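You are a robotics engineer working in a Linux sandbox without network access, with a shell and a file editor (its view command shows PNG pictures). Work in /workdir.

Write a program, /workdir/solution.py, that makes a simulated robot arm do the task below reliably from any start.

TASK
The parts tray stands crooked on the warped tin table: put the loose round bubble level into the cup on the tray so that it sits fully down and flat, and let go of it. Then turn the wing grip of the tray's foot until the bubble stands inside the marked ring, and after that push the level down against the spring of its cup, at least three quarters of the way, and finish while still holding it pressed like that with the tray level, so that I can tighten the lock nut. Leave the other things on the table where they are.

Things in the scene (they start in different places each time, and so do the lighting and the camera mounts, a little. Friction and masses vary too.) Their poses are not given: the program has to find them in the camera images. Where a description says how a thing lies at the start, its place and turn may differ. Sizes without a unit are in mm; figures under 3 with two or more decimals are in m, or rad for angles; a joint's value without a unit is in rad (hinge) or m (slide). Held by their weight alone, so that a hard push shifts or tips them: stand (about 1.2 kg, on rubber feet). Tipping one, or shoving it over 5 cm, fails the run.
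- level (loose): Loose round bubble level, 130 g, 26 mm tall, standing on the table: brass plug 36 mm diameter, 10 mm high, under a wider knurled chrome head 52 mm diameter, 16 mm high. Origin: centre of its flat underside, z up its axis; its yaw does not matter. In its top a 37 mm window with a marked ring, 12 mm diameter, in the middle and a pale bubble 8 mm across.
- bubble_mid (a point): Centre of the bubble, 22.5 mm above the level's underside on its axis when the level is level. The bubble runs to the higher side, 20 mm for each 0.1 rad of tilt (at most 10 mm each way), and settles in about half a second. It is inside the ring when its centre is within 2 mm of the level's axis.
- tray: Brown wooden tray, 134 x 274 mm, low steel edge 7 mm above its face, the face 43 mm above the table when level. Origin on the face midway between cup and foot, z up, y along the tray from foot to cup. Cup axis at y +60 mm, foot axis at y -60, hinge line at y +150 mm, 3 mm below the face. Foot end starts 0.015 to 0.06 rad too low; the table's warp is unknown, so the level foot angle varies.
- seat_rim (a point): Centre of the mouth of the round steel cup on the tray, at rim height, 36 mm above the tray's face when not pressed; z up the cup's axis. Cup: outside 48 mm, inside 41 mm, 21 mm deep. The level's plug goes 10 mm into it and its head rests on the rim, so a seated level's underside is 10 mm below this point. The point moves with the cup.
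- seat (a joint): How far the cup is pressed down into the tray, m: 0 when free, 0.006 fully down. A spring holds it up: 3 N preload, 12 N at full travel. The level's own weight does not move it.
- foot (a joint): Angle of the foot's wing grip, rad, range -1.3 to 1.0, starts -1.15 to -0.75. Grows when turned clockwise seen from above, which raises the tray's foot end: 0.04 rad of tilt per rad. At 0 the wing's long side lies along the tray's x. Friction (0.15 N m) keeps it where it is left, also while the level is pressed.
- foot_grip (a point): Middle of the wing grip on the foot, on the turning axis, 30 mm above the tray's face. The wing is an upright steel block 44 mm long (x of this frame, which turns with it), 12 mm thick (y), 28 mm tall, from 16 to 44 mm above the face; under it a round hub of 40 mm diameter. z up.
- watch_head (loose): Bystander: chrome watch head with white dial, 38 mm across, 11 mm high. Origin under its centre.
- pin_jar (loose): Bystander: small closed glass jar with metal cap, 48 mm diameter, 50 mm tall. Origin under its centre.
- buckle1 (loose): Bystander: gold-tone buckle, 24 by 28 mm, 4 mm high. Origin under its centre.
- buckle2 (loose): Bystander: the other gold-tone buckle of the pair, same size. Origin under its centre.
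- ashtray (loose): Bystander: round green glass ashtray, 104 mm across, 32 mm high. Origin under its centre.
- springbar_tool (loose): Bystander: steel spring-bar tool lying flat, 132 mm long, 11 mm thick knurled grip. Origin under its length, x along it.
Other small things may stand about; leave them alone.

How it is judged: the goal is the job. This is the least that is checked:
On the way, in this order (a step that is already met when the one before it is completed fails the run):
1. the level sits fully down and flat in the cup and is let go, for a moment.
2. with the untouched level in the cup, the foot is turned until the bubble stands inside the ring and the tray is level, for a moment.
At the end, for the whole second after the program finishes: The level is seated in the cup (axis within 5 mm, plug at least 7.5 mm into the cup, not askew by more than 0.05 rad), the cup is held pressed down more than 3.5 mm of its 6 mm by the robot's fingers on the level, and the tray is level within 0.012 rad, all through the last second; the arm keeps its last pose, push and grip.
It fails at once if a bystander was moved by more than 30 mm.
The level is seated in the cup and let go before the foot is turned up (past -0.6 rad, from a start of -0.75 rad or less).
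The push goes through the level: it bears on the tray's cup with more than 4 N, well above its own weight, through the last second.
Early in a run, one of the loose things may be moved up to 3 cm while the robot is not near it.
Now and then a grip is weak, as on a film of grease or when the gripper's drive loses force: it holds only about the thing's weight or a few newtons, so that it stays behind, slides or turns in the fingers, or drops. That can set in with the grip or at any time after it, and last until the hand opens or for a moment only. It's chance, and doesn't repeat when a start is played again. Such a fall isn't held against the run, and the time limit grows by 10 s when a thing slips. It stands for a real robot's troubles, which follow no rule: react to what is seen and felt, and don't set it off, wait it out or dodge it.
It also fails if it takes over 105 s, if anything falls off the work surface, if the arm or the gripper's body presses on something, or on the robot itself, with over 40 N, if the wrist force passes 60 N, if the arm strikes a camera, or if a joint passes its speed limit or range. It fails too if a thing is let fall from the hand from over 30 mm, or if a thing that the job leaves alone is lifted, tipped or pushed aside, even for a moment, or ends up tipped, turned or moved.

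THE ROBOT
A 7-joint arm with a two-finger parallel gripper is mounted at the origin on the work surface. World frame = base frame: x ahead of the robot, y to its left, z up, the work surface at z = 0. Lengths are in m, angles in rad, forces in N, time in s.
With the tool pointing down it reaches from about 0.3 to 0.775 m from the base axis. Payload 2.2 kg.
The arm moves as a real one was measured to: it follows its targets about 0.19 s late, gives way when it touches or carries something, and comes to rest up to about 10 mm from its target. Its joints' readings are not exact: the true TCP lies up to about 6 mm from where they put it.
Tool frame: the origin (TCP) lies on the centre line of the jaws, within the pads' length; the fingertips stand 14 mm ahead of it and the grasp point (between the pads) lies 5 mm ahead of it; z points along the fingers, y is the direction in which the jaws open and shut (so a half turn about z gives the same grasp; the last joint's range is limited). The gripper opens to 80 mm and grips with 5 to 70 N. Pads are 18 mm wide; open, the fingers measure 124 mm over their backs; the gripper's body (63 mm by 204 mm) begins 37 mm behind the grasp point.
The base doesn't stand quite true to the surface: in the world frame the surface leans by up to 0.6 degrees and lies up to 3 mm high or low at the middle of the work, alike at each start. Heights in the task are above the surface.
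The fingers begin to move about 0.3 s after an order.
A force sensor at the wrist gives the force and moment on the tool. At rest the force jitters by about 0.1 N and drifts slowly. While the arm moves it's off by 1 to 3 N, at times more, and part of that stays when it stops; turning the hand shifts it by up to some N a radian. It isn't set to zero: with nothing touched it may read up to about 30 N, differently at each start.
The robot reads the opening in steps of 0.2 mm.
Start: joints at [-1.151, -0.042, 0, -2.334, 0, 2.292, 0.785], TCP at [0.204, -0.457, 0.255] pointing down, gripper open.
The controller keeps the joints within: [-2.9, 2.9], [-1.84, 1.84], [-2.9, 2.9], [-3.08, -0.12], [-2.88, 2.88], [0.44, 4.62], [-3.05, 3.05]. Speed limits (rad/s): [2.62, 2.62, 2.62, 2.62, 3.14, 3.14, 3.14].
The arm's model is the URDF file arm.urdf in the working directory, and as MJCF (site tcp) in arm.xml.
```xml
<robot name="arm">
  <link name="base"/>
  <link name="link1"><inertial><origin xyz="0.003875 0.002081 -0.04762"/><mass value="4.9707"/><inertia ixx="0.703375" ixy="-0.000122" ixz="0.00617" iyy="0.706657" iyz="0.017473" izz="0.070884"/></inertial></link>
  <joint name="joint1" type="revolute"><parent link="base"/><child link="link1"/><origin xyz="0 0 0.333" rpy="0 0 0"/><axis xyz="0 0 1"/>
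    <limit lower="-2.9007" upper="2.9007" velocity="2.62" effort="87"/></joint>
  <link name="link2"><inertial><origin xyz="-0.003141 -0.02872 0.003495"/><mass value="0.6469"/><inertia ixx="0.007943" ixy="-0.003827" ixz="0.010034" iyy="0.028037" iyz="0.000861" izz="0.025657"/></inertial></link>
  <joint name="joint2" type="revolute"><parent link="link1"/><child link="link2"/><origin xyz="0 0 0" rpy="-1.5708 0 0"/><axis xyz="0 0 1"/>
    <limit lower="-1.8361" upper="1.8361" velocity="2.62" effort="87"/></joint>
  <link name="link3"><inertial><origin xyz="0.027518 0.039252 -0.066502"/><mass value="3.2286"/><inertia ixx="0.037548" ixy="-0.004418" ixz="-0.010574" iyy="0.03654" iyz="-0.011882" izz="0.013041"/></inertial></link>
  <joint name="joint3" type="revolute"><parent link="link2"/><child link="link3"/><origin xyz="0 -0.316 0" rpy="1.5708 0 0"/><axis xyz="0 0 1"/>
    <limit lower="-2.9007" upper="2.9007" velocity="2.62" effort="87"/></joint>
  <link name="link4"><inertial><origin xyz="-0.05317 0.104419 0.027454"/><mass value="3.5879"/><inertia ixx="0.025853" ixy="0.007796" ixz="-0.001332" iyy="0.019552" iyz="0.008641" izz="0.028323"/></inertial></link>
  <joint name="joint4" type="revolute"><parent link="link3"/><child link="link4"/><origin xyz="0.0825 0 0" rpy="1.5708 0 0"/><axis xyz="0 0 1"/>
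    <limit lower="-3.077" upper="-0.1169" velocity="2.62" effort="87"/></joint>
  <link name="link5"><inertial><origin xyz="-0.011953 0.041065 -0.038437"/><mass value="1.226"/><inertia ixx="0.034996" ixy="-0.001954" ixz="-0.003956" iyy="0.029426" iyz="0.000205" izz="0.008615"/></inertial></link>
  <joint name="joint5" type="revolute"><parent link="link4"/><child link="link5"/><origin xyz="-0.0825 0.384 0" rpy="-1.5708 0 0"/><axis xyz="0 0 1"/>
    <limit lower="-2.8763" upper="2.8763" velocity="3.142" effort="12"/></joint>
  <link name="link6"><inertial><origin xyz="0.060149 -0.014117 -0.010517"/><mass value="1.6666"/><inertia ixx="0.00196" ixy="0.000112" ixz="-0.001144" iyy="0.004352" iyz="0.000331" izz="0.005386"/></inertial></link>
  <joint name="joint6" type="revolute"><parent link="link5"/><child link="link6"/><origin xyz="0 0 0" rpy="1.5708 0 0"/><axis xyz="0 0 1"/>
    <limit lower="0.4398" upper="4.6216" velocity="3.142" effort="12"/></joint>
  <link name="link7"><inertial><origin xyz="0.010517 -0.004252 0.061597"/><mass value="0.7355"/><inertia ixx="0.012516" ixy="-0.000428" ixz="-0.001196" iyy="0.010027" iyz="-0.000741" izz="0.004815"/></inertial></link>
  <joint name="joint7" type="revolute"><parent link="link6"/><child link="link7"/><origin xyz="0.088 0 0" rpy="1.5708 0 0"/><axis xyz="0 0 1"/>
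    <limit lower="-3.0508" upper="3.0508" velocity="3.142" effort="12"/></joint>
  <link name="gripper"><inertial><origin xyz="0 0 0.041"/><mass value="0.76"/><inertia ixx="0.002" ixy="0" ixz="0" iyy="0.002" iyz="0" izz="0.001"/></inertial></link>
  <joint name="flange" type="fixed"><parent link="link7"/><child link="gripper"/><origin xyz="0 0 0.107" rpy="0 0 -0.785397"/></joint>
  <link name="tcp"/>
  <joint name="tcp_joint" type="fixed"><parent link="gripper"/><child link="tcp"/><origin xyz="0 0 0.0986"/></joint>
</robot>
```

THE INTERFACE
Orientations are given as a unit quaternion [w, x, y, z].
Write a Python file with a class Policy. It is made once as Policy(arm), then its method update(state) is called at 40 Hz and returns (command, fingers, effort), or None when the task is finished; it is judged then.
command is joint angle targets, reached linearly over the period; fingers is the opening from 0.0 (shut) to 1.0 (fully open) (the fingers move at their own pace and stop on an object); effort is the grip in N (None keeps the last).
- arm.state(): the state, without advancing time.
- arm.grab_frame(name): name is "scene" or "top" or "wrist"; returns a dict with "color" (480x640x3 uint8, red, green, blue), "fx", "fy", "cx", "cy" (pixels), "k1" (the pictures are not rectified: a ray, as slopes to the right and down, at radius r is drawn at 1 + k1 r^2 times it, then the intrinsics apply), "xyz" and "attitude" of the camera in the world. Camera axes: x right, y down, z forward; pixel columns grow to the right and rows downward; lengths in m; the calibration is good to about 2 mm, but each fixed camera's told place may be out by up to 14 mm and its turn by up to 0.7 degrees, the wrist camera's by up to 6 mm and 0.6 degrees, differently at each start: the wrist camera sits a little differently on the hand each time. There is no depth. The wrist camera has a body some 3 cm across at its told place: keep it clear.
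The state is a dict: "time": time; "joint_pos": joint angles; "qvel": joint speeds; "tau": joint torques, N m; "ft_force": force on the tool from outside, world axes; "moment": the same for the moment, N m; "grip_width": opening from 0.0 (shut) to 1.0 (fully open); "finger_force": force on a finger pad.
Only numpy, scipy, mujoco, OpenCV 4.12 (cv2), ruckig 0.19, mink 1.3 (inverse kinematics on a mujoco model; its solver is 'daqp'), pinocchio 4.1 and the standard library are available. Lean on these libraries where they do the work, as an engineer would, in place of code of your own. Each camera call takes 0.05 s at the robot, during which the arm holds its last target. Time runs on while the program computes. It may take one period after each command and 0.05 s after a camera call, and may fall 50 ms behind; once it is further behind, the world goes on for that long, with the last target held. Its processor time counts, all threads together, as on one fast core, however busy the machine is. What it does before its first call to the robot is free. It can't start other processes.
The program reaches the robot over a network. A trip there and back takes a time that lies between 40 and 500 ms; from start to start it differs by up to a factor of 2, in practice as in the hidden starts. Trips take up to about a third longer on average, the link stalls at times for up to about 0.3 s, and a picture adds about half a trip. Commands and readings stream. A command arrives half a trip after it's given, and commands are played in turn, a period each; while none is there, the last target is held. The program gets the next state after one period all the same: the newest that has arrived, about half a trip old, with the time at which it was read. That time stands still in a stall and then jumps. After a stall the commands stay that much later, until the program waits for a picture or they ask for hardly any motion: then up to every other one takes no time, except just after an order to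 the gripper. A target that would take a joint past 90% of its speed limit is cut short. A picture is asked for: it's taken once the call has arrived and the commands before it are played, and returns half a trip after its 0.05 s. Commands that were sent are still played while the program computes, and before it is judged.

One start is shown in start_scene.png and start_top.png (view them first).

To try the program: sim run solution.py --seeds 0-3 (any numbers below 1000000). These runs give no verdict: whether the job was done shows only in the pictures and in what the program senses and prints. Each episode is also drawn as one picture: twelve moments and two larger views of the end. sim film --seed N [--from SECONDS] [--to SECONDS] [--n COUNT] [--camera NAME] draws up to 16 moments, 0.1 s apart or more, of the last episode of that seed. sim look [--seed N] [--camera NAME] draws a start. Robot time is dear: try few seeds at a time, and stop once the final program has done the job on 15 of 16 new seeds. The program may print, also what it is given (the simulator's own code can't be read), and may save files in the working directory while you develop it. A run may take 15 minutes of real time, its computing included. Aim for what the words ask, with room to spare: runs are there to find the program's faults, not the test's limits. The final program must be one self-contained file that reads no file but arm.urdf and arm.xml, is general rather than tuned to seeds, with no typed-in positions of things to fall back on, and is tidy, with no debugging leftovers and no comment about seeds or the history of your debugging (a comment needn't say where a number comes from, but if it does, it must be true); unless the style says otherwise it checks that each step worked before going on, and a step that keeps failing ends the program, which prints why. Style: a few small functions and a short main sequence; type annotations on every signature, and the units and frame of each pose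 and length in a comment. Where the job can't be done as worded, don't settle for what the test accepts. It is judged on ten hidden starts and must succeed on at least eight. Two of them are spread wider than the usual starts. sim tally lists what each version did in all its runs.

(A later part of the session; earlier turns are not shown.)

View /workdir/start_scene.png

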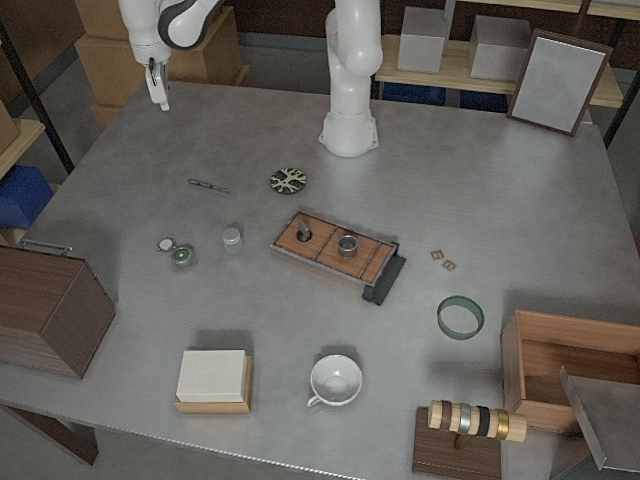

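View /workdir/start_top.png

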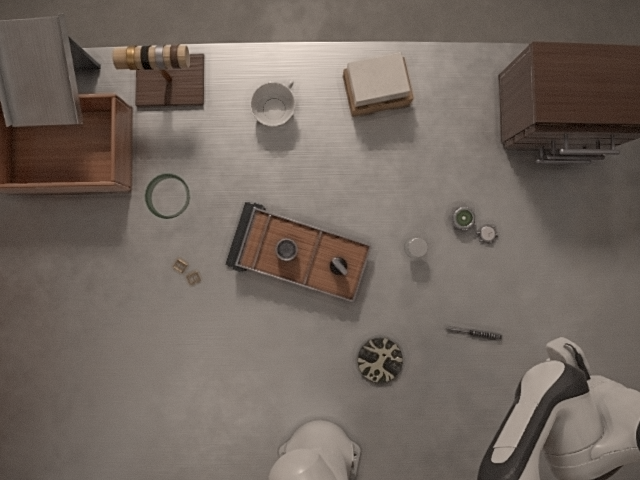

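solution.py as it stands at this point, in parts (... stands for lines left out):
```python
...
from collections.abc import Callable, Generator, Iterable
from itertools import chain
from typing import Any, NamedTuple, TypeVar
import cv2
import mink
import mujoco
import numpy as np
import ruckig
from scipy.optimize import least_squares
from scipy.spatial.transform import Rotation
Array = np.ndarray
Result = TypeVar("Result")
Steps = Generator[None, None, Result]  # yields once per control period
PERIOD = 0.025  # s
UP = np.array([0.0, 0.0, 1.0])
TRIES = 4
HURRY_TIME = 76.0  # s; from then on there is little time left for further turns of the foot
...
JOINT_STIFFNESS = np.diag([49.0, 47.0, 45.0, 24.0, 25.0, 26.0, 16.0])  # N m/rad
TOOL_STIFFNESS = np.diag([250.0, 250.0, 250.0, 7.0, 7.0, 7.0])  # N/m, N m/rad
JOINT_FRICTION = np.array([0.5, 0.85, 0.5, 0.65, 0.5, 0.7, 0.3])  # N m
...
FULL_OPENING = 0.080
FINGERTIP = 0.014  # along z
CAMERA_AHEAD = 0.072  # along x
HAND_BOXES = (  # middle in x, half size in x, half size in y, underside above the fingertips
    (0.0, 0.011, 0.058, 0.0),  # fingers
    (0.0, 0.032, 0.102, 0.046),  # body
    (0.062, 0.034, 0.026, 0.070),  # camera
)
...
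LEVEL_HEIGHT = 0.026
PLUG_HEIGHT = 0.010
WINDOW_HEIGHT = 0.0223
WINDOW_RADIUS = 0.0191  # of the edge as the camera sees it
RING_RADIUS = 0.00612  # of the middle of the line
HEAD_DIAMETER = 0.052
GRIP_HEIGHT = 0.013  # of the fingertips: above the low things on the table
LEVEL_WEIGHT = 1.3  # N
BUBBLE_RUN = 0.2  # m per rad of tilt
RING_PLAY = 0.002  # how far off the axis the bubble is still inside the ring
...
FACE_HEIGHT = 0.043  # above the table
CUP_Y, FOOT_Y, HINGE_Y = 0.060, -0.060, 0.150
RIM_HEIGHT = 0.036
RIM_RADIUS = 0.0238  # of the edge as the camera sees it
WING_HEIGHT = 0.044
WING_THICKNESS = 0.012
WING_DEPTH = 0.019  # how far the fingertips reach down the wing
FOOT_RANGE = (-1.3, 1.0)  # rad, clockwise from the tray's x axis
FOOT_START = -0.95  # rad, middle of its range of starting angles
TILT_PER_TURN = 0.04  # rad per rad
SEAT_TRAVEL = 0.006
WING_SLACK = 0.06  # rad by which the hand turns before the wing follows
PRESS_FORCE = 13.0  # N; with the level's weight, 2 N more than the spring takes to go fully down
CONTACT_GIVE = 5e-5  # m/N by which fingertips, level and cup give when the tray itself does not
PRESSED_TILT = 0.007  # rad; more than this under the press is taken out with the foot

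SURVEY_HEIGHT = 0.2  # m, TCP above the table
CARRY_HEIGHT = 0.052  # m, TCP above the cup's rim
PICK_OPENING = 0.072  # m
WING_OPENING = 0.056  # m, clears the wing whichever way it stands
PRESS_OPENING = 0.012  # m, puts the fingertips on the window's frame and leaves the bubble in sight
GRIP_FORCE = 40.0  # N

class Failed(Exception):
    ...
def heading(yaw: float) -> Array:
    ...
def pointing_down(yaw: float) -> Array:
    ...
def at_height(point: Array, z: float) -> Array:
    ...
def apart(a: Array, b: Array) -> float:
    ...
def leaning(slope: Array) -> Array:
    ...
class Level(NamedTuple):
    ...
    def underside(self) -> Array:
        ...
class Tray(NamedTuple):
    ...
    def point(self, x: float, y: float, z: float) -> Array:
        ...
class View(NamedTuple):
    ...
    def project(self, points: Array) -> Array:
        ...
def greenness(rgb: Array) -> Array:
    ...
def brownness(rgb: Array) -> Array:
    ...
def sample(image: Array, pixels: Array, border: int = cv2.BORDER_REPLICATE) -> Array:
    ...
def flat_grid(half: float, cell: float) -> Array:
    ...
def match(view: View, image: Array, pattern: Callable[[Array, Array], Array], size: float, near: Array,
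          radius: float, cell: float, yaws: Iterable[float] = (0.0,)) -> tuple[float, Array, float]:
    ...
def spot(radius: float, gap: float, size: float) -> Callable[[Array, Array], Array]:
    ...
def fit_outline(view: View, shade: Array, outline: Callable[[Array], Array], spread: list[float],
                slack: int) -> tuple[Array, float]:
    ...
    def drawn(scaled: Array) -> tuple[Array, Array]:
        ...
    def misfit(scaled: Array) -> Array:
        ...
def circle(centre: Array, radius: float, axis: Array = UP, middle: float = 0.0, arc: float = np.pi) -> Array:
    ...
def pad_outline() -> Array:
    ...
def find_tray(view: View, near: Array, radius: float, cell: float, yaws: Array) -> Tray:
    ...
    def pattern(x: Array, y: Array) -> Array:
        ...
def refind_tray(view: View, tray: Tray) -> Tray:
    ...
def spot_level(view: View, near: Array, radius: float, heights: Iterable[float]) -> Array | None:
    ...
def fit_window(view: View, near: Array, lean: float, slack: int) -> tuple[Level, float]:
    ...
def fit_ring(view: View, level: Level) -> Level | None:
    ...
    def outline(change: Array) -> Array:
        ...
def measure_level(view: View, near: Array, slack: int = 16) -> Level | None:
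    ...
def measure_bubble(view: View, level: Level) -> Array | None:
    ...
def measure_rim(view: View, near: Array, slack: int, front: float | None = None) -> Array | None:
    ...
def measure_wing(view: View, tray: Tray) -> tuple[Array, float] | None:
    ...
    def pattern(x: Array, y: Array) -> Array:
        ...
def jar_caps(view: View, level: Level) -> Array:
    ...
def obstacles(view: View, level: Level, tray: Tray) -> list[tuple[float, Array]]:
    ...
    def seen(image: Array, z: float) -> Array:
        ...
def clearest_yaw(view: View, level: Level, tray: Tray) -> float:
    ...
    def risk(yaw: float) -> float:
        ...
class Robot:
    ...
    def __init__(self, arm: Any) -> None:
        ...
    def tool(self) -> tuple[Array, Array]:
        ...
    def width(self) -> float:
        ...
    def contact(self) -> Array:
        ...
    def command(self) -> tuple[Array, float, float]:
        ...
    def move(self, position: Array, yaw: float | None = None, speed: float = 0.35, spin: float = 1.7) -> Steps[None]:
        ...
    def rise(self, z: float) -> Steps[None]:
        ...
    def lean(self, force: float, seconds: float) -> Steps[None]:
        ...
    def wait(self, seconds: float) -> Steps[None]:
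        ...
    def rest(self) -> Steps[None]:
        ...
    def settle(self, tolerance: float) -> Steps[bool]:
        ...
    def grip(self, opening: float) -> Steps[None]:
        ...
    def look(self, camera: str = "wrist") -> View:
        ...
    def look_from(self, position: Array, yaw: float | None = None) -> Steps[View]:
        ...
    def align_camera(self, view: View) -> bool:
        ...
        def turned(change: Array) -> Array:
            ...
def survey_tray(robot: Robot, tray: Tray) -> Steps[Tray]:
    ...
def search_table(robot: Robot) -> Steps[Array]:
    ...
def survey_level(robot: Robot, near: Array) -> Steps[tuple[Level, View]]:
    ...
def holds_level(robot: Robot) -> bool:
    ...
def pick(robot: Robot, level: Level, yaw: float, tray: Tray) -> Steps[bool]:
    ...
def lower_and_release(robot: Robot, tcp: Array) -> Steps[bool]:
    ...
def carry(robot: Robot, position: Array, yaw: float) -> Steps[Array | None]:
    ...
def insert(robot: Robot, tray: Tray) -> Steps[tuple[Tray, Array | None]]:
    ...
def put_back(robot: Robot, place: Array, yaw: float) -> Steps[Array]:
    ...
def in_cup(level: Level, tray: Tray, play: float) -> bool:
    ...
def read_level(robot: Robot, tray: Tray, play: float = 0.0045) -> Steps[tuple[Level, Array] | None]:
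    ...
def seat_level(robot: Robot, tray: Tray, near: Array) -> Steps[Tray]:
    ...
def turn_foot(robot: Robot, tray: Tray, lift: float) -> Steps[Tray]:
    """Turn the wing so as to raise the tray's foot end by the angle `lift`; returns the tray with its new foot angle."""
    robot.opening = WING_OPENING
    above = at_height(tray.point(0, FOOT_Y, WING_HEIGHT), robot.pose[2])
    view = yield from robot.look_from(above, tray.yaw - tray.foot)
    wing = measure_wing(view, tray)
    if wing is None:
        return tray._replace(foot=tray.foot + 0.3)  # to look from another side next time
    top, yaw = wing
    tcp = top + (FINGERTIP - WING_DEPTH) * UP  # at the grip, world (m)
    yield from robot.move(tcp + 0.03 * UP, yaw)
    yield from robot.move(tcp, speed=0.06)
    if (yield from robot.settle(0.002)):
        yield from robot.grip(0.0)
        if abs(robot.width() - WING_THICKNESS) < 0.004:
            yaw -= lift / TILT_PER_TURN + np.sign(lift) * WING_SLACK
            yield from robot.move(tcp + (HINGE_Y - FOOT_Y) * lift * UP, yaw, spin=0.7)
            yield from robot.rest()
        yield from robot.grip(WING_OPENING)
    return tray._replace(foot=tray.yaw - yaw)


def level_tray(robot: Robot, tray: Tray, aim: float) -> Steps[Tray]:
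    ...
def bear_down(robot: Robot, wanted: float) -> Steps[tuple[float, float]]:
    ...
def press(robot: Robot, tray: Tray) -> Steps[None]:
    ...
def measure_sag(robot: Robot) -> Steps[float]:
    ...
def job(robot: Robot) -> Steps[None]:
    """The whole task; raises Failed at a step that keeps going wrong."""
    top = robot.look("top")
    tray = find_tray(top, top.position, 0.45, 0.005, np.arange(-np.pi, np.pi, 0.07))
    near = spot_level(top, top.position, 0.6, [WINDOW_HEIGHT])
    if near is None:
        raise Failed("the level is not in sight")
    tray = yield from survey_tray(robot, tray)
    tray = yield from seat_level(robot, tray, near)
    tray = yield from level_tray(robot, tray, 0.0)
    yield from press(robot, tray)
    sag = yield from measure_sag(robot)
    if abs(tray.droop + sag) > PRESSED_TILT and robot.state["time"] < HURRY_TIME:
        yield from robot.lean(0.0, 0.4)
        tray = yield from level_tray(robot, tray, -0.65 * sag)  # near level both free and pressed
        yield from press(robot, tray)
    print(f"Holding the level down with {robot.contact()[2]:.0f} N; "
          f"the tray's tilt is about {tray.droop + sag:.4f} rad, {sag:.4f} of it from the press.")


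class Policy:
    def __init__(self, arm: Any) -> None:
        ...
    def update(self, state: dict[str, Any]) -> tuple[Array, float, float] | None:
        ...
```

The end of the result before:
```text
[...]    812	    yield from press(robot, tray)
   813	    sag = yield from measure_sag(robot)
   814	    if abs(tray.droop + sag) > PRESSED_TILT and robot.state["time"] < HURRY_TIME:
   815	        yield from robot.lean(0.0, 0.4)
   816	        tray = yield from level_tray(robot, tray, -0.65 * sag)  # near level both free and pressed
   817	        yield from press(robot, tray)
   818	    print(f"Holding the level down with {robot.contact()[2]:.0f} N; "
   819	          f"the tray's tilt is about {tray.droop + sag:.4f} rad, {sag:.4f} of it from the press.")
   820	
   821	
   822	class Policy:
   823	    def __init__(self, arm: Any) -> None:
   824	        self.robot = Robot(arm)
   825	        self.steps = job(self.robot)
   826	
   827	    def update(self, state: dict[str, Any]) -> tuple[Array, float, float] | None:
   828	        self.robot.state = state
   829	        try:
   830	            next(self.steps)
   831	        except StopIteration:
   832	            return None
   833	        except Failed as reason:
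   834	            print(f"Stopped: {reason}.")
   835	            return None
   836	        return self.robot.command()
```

```bash
cd /workdir && python - <<'E'
s=open('solution.py').read()
s=s.replace('''"""Turn the wing so as to raise the tray's foot end by the angle `lift`; returns the tray with its new foot angle."""''','''"""Turn the wing to raise the tray's foot end by `lift` (rad); returns the tray with its new foot angle."""''')
s=s.replace('''PRESSED_TILT = 0.007  # rad; more than this under the press is taken out with the foot
''','''PRESSED_TILT = 0.007  # rad; more than this under the press is taken out with the foot
MAX_TILT = 0.012  # rad; beyond this the tray is not level
''')
s=s.replace('''    print(f"Holding the level down with {robot.contact()[2]:.0f} N; "
          f"the tray's tilt is about {tray.droop + sag:.4f} rad, {sag:.4f} of it from the press.")
''','''    tilt = f"the tray's tilt is about {tray.droop + sag:.4f} rad, {sag:.4f} of it from the press"
    if abs(tray.droop + sag) > MAX_TILT:
        raise Failed(tilt)
    print(f"Holding the level down with {robot.contact()[2]:.0f} N; {tilt}.")
''')
open('solution.py','w').write(s)
import re
for n in set(re.findall(r'\b[A-Z][A-Z_]{2,}\b',s))|set(re.findall(r'def (\w+)',s)):
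    if len(re.findall(r'\b'+n+r'\b',s))<2: print('once',n)
E
awk 'length>120' solution.py; python -m py_compile solution.py && sim run solution.py --seeds 6000-6007
```

```text
once MORPH_CLOSE
once INTER_LINEAR
once MORPH_ELLIPSE
once BORDER_REPLICATE
once MORPH_OPEN
seed 6000: ran (62.88 s, 1.37 s of it while the program computed)
  peaks (forces smoothed over 0.04 s; joint_speed as a share of its limit): {'wrist_N': 20.58, 'joint_speed': 0.54}
  printed:
    The level is not in the cup; looking for it again.
    Levelled: after 1 turn(s) the bubble is 0.4 mm off the middle of the ring.
    Holding the level down with 14 N; the tray's tilt is about 0.0028 rad, 0.0007 of it from the press.
seed 6001: ran (82.19 s, 1.57 s of it while the program computed)
  peaks (forces smoothed over 0.04 s; joint_speed as a share of its limit): {'wrist_N': 21.72, 'joint_speed': 0.55}
  printed:
    The level is not in the cup; looking for it again.
    Levelled: after 3 turn(s) the bubble is 0.7 mm off the middle of the ring.
    Holding the level down with 14 N; the tray's tilt is about 0.0036 rad, 0.0005 of it from the press.
seed 6002: ran (51.61 s, 1.12 s of it while the program computed)
  peaks (forces smoothed over 0.04 s; joint_speed as a share of its limit): {'wrist_N': 21.77, 'joint_speed': 0.52}
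  printed:
    Levelled: after 1 turn(s) the bubble is 0.6 mm off the middle of the ring.
    Holding the level down with 14 N; the tray's tilt is about 0.0007 rad, 0.0000 of it from the press.
seed 6003: ran (51.43 s, 1.07 s of it while the program computed)
  peaks (forces smoothed over 0.04 s; joint_speed as a share of its limit): {'wrist_N': 21.79, 'joint_speed': 0.51}
  printed:
    Levelled: after 1 turn(s) the bubble is 0.6 mm off the middle of the ring.
    Holding the level down with 13 N; the tray's tilt is about 0.0015 rad, 0.0000 of it from the press.
seed 6004: ran (51.78 s, 1.24 s of it while the program computed)
  peaks (forces smoothed over 0.04 s; joint_speed as a share of its limit): {'wrist_N': 21.14, 'joint_speed': 0.55}
  printed:
    Levelled: after 1 turn(s) the bubble is 0.7 mm off the middle of the ring.
    Holding the level down with 13 N; the tray's tilt is about 0.0027 rad, 0.0000 of it from the press.
seed 6005: ran (50.12 s, 1.27 s of it while the program computed)
  peaks (forces smoothed over 0.04 s; joint_speed as a share of its limit): {'wrist_N': 21.85, 'joint_speed': 0.66}
  printed:
    Levelled: after 1 turn(s) the bubble is 0.7 mm off the middle of the ring.
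    Holding the level down with 13 N; the tray's tilt is about 0.0019 rad, 0.0000 of it from the press.
seed 6006: ran (49.79 s, 1.2 s of it while the program computed)
  peaks (forces smoothed over 0.04 s; joint_speed as a share of its limit): {'wrist_N': 21.77, 'joint_speed': 0.52}
  printed:
    Levelled: after 1 turn(s) the bubble is 0.6 mm off the middle of the ring.
    Holding the level down with 14 N; the tray's tilt is about 0.0016 rad, 0.0000 of it from the press.
seed 6007: ran (49.07 s, 1.14 s of it while the program computed)
  peaks (forces smoothed over 0.04 s; joint_speed as a share of its limit): {'wrist_N': 21.65, 'joint_speed': 0.54}
  printed:
    Levelled: after 1 turn(s) the bubble is 0.7 mm off the middle of the ring.
    Holding the level down with 13 N; the tray's tilt is about 0.0038 rad, 0.0006 of it from the press.
seed 6000 drawn, picture: /workdir/pics/film_53_6000.png
seed 6001 drawn, picture: /workdir/pics/film_53_6001.png
seed 6002 drawn, picture: /workdir/pics/film_53_6002.png
seed 6003 drawn, picture: /workdir/pics/film_53_6003.png
seed 6004 drawn, picture: /workdir/pics/film_53_6004.png
seed 6005 drawn, picture: /workdir/pics/film_53_6005.png
seed 6006 drawn, picture: /workdir/pics/film_53_6006.png
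seed 6007 drawn, picture: /workdir/pics/film_53_6007.png
8 run
```

View /workdir/pics/film_53_6000.png

View /workdir/pics/film_53_6001.png

```bash
cd /workdir && sim tally | tail -20
```

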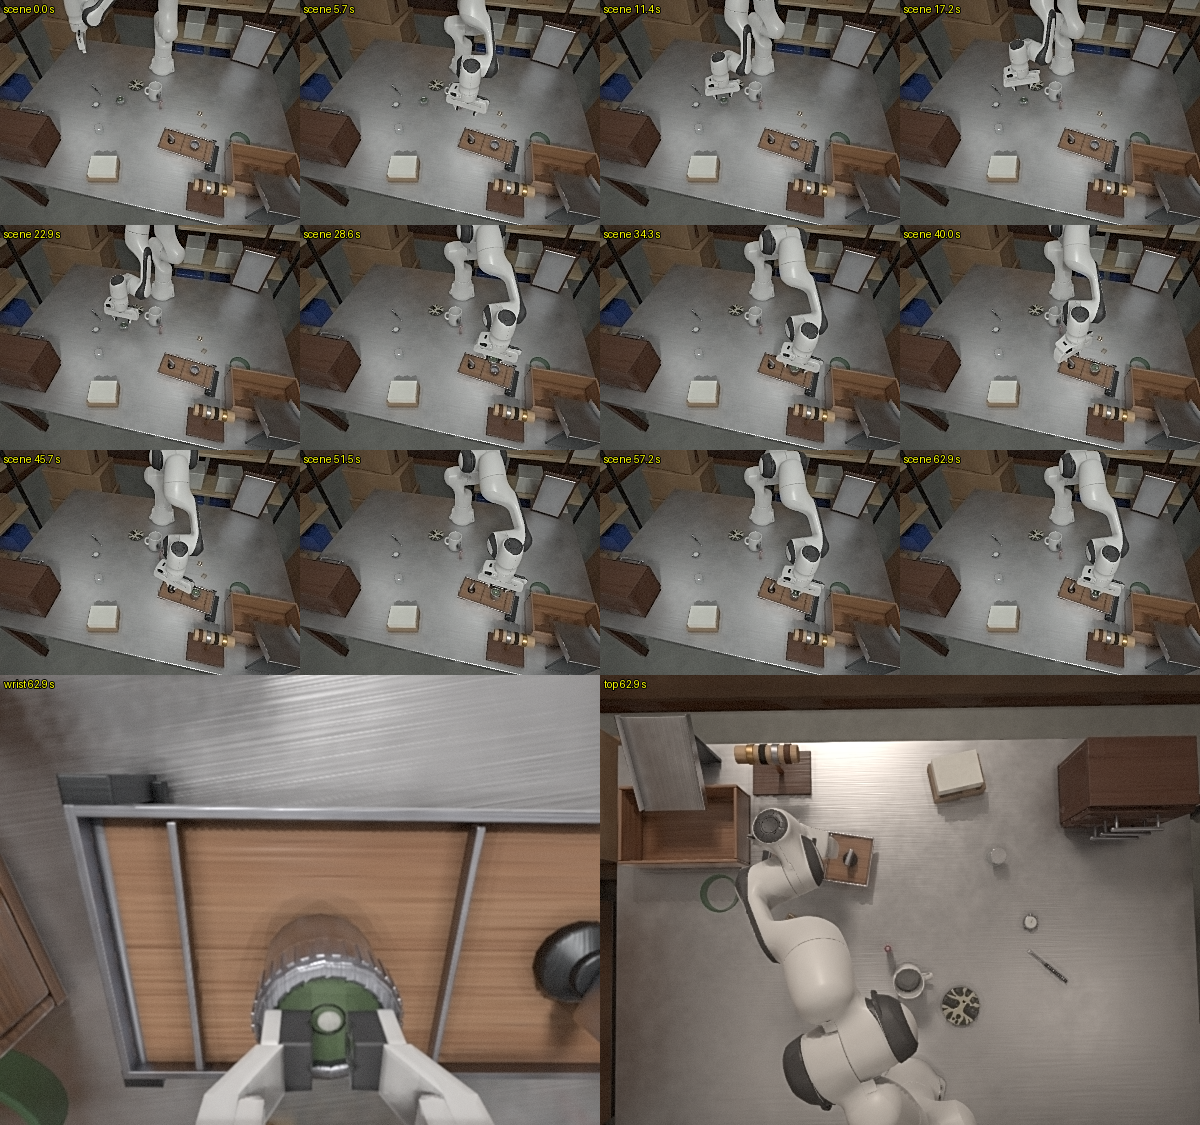

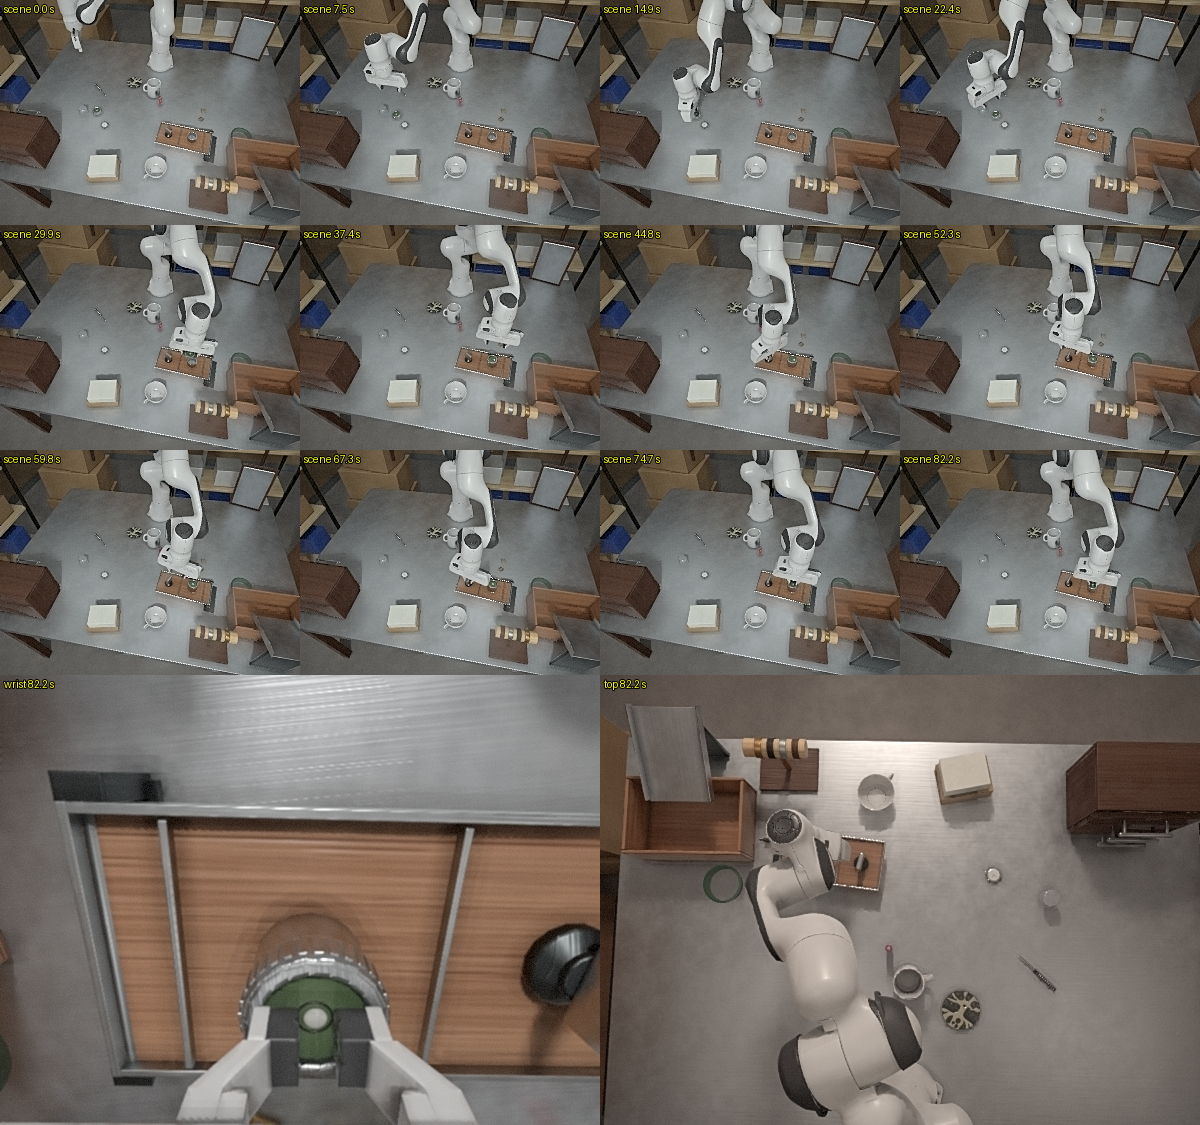

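```text
versions 1-5: 12 runs
version 6, dev/dbg_s10.py: 1 runs, on seeds 10; peak wrist force 6 N, highest fall 76 mm, largest shift of a thing to be left alone 0 mm
version 7, dev/dbg_s11.py: 1 runs, on seeds 11; peak wrist force 20 N, highest fall 47 mm, largest shift of a thing to be left alone 0 mm
version 8, dev/dbg.py: 1 runs, on seeds 10; peak wrist force 21 N, highest fall 0 mm, largest shift of a thing to be left alone 0 mm
version 9, dev/dbg_s12.py: 1 runs, on seeds 12; peak wrist force 22 N, highest fall 0 mm, largest shift of a thing to be left alone 0 mm
version 10, dev/dbg_s13.py: 1 runs, on seeds 13; peak wrist force 20 N, highest fall 0 mm, largest shift of a thing to be left alone 0 mm
version 11, dev/dbg.py: 6 runs, on seeds 108,110-112,116,120; peak wrist force 22 N, highest fall 0 mm, largest shift of a thing to be left alone 0 mm
version 12, dev/dbg.py: 1 runs, on seeds 110; peak wrist force 20 N, highest fall 0 mm, largest shift of a thing to be left alone 0 mm
version 13, solution.py: 16 runs, on seeds 5000-5015; peak wrist force 22 N, highest fall 0 mm, largest shift of a thing to be left alone 0 mm
version 14, dev/dbg.py: 1 runs, on seeds 5008; peak wrist force 3 N, highest fall 0 mm, largest shift of a thing to be left alone 0 mm
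version 15, dev/dbg_e.py: 1 runs, on seeds 5008; peak wrist force 20 N, highest fall 0 mm, largest shift of a thing to be left alone 0 mm
version 16, dev/dbg.py: 3 runs, on seeds 5005,5008,5014; peak wrist force 22 N, highest fall 0 mm, largest shift of a thing to be left alone 0 mm
version 17, solution.py as it stands: 8 runs, on seeds 6000-6007; peak wrist force 22 N, highest fall 0 mm, largest shift of a thing to be left alone 0 mm
```

```bash
cd /workdir && sim film --seed 6001 --from 11 --to 20 --n 12 --camera wrist; sim film --seed 6001 --from 42 --to 70 --n 16 --camera wrist; sim film --seed 6000 --from 10 --to 18 --n 12 --camera wrist; ls -t pics | head -4
```

```text
picture: /workdir/pics/part_4_6001.png
picture: /workdir/pics/part_5_6001.png
picture: /workdir/pics/part_6_6000.png
part_6_6000.png
part_5_6001.png
part_4_6001.png
film_53_6007.png
```

View /workdir/pics/part_4_6001.png

View /workdir/pics/part_5_6001.png

View /workdir/pics/part_6_6000.png

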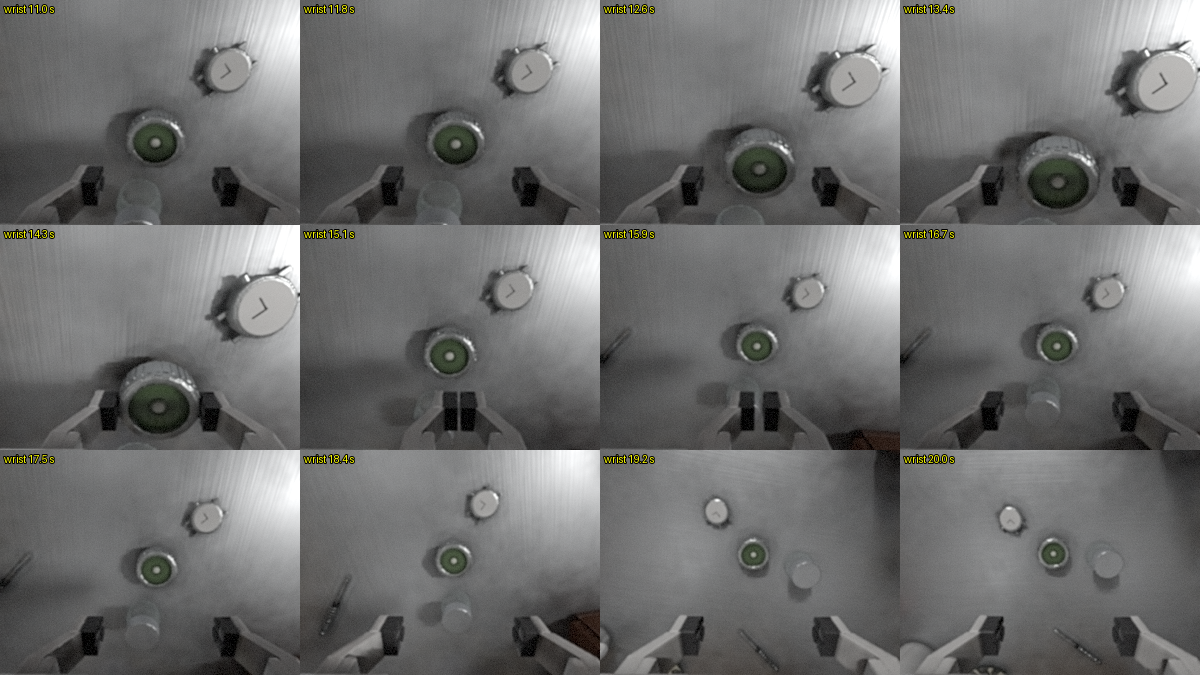

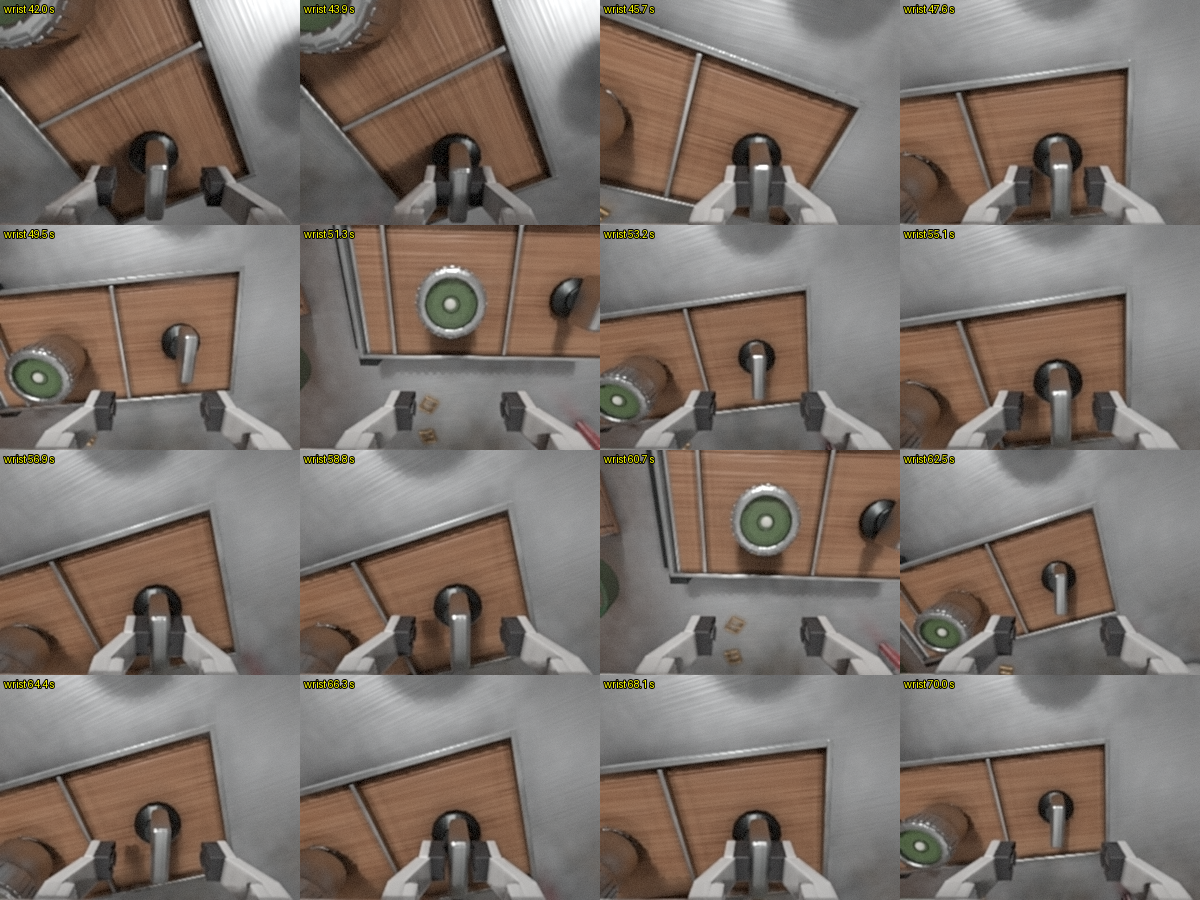

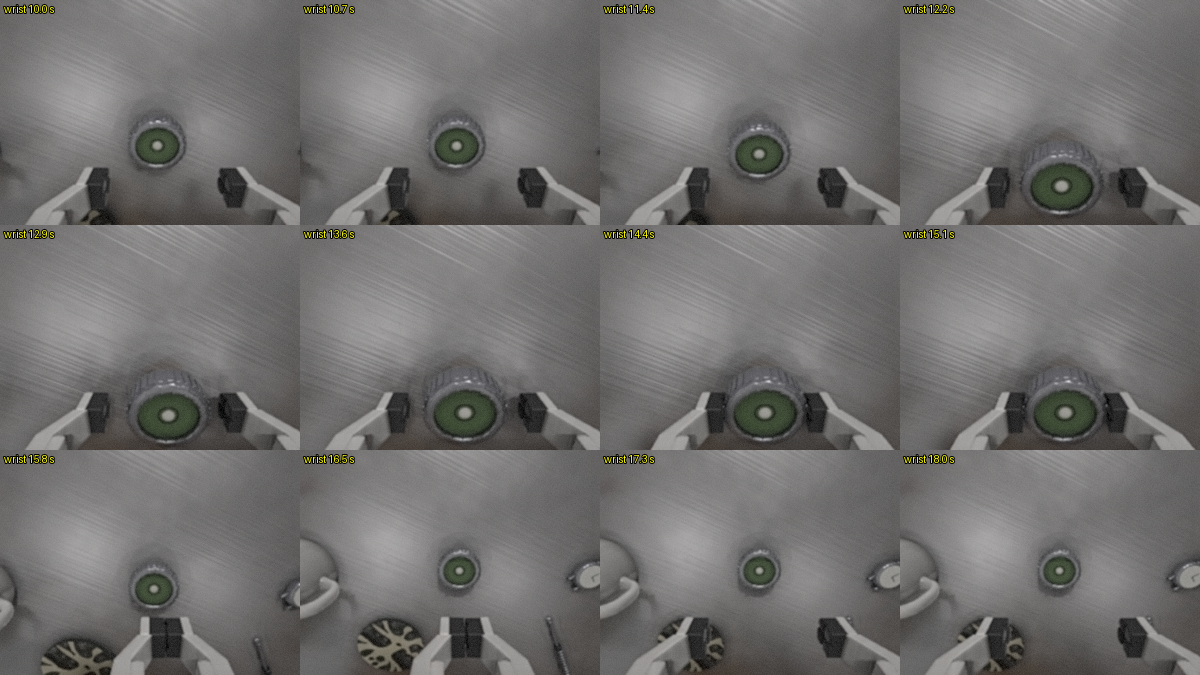

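```bash
cd /workdir && sim run solution.py --seeds 6008-6015; sim tally | tail -2; python - <<'E'
import cv2,glob,numpy as np
T=[]
for s in range(6000,6016):
    f=sorted(glob.glob(f'pics/film_*_{s}.png'))[-1]
    im=cv2.imread(f)[675:,:600][215:440,190:450].copy()
    cv2.putText(im,str(s),(4,18),0,0.6,(0,255,255),2); T.append(im)
cv2.imwrite('/tmp/e.png',np.vstack([np.hstack(T[i:i+4]) for i in range(0,16,4)]))
E
```

View /tmp/e.png

```text
seed 6008: ran (51.63 s, 1.42 s of it while the program computed)
  peaks (forces smoothed over 0.04 s; joint_speed as a share of its limit): {'wrist_N': 21.79, 'joint_speed': 0.55}
  printed:
    Levelled: after 1 turn(s) the bubble is 0.7 mm off the middle of the ring.
    Holding the level down with 13 N; the tray's tilt is about 0.0027 rad, 0.0000 of it from the press.
seed 6009: ran (53.82 s, 1.27 s of it while the program computed)
  peaks (forces smoothed over 0.04 s; joint_speed as a share of its limit): {'wrist_N': 22.65, 'joint_speed': 0.54}
  printed:
    Levelled: after 1 turn(s) the bubble is 0.4 mm off the middle of the ring.
    Holding the level down with 13 N; the tray's tilt is about 0.0016 rad, 0.0000 of it from the press.
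seed 6010: ran (51.59 s, 1.22 s of it while the program computed)
  peaks (forces smoothed over 0.04 s; joint_speed as a share of its limit): {'wrist_N': 21.37, 'joint_speed': 0.68}
  printed:
    Levelled: after 1 turn(s) the bubble is 0.4 mm off the middle of the ring.
    Holding the level down with 13 N; the tray's tilt is about -0.0001 rad, 0.0000 of it from the press.
seed 6011: ran (52.02 s, 1.32 s of it while the program computed)
  peaks (forces smoothed over 0.04 s; joint_speed as a share of its limit): {'wrist_N': 21.44, 'joint_speed': 0.55}
  printed:
    Levelled: after 1 turn(s) the bubble is 0.4 mm off the middle of the ring.
    Holding the level down with 13 N; the tray's tilt is about 0.0005 rad, 0.0000 of it from the press.
seed 6012: ran (53.28 s, 1.26 s of it while the program computed)
  peaks (forces smoothed over 0.04 s; joint_speed as a share of its limit): {'wrist_N': 23.09, 'joint_speed': 0.57}
  printed:
    Levelled: after 1 turn(s) the bubble is 0.4 mm off the middle of the ring.
    Holding the level down with 12 N; the tray's tilt is about 0.0001 rad, 0.0000 of it from the press.
seed 6013: ran (86.96 s, 1.61 s of it while the program computed)
  peaks (forces smoothed over 0.04 s; joint_speed as a share of its limit): {'wrist_N': 21.7, 'joint_speed': 0.55}
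  printed:
    Levelled: after 2 turn(s) the bubble is 0.4 mm off the middle of the ring.
    Levelled: after 1 turn(s) the bubble is 1.8 mm off the middle of the ring.
    Holding the level down with 13 N; the tray's tilt is about 0.0035 rad, 0.0124 of it from the press.
seed 6014: ran (51.27 s, 1.03 s of it while the program computed)
  peaks (forces smoothed over 0.04 s; joint_speed as a share of its limit): {'wrist_N': 21.91, 'joint_speed': 0.53}
  printed:
    Levelled: after 1 turn(s) the bubble is 0.7 mm off the middle of the ring.
    Holding the level down with 14 N; the tray's tilt is about 0.0033 rad, 0.0008 of it from the press.
seed 6015: ran (63.89 s, 1.27 s of it while the program computed)
  peaks (forces smoothed over 0.04 s; joint_speed as a share of its limit): {'wrist_N': 21.22, 'joint_speed': 0.54}
  printed:
    Levelled: after 2 turn(s) the bubble is 0.6 mm off the middle of the ring.
    Holding the level down with 14 N; the tray's tilt is about -0.0027 rad, 0.0002 of it from the press.
seed 6008 drawn, picture: /workdir/pics/film_61_6008.png
seed 6009 drawn, picture: /workdir/pics/film_61_6009.png
seed 6010 drawn, picture: /workdir/pics/film_61_6010.png
seed 6011 drawn, picture: /workdir/pics/film_61_6011.png
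seed 6012 drawn, picture: /workdir/pics/film_61_6012.png
seed 6013 drawn, picture: /workdir/pics/film_61_6013.png
seed 6014 drawn, picture: /workdir/pics/film_61_6014.png
seed 6015 drawn, picture: /workdir/pics/film_61_6015.png
8 run
version 16, dev/dbg.py: 3 runs, on seeds 5005,5008,5014; peak wrist force 22 N, highest fall 0 mm, largest shift of a thing to be left alone 0 mm
version 17, solution.py as it stands: 16 runs, on seeds 6000-6015; peak wrist force 23 N, highest fall 0 mm, largest shift of a thing to be left alone 0 mm
```

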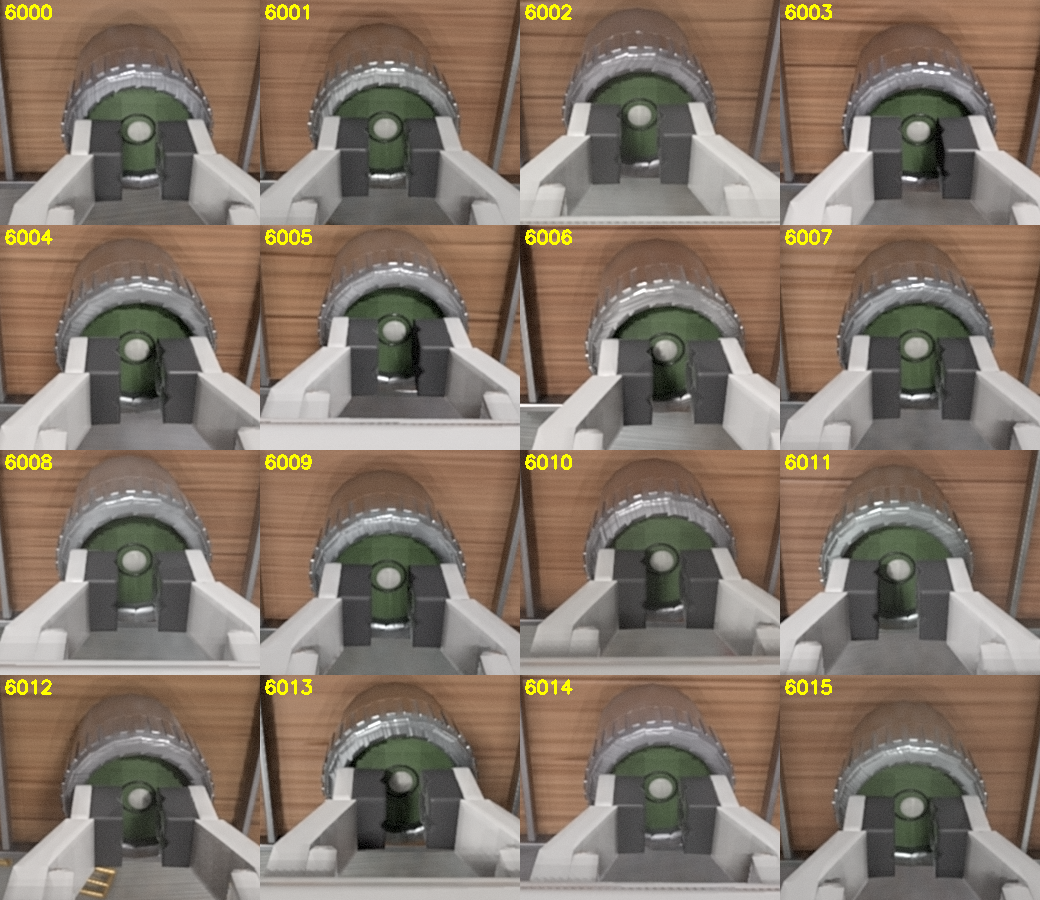

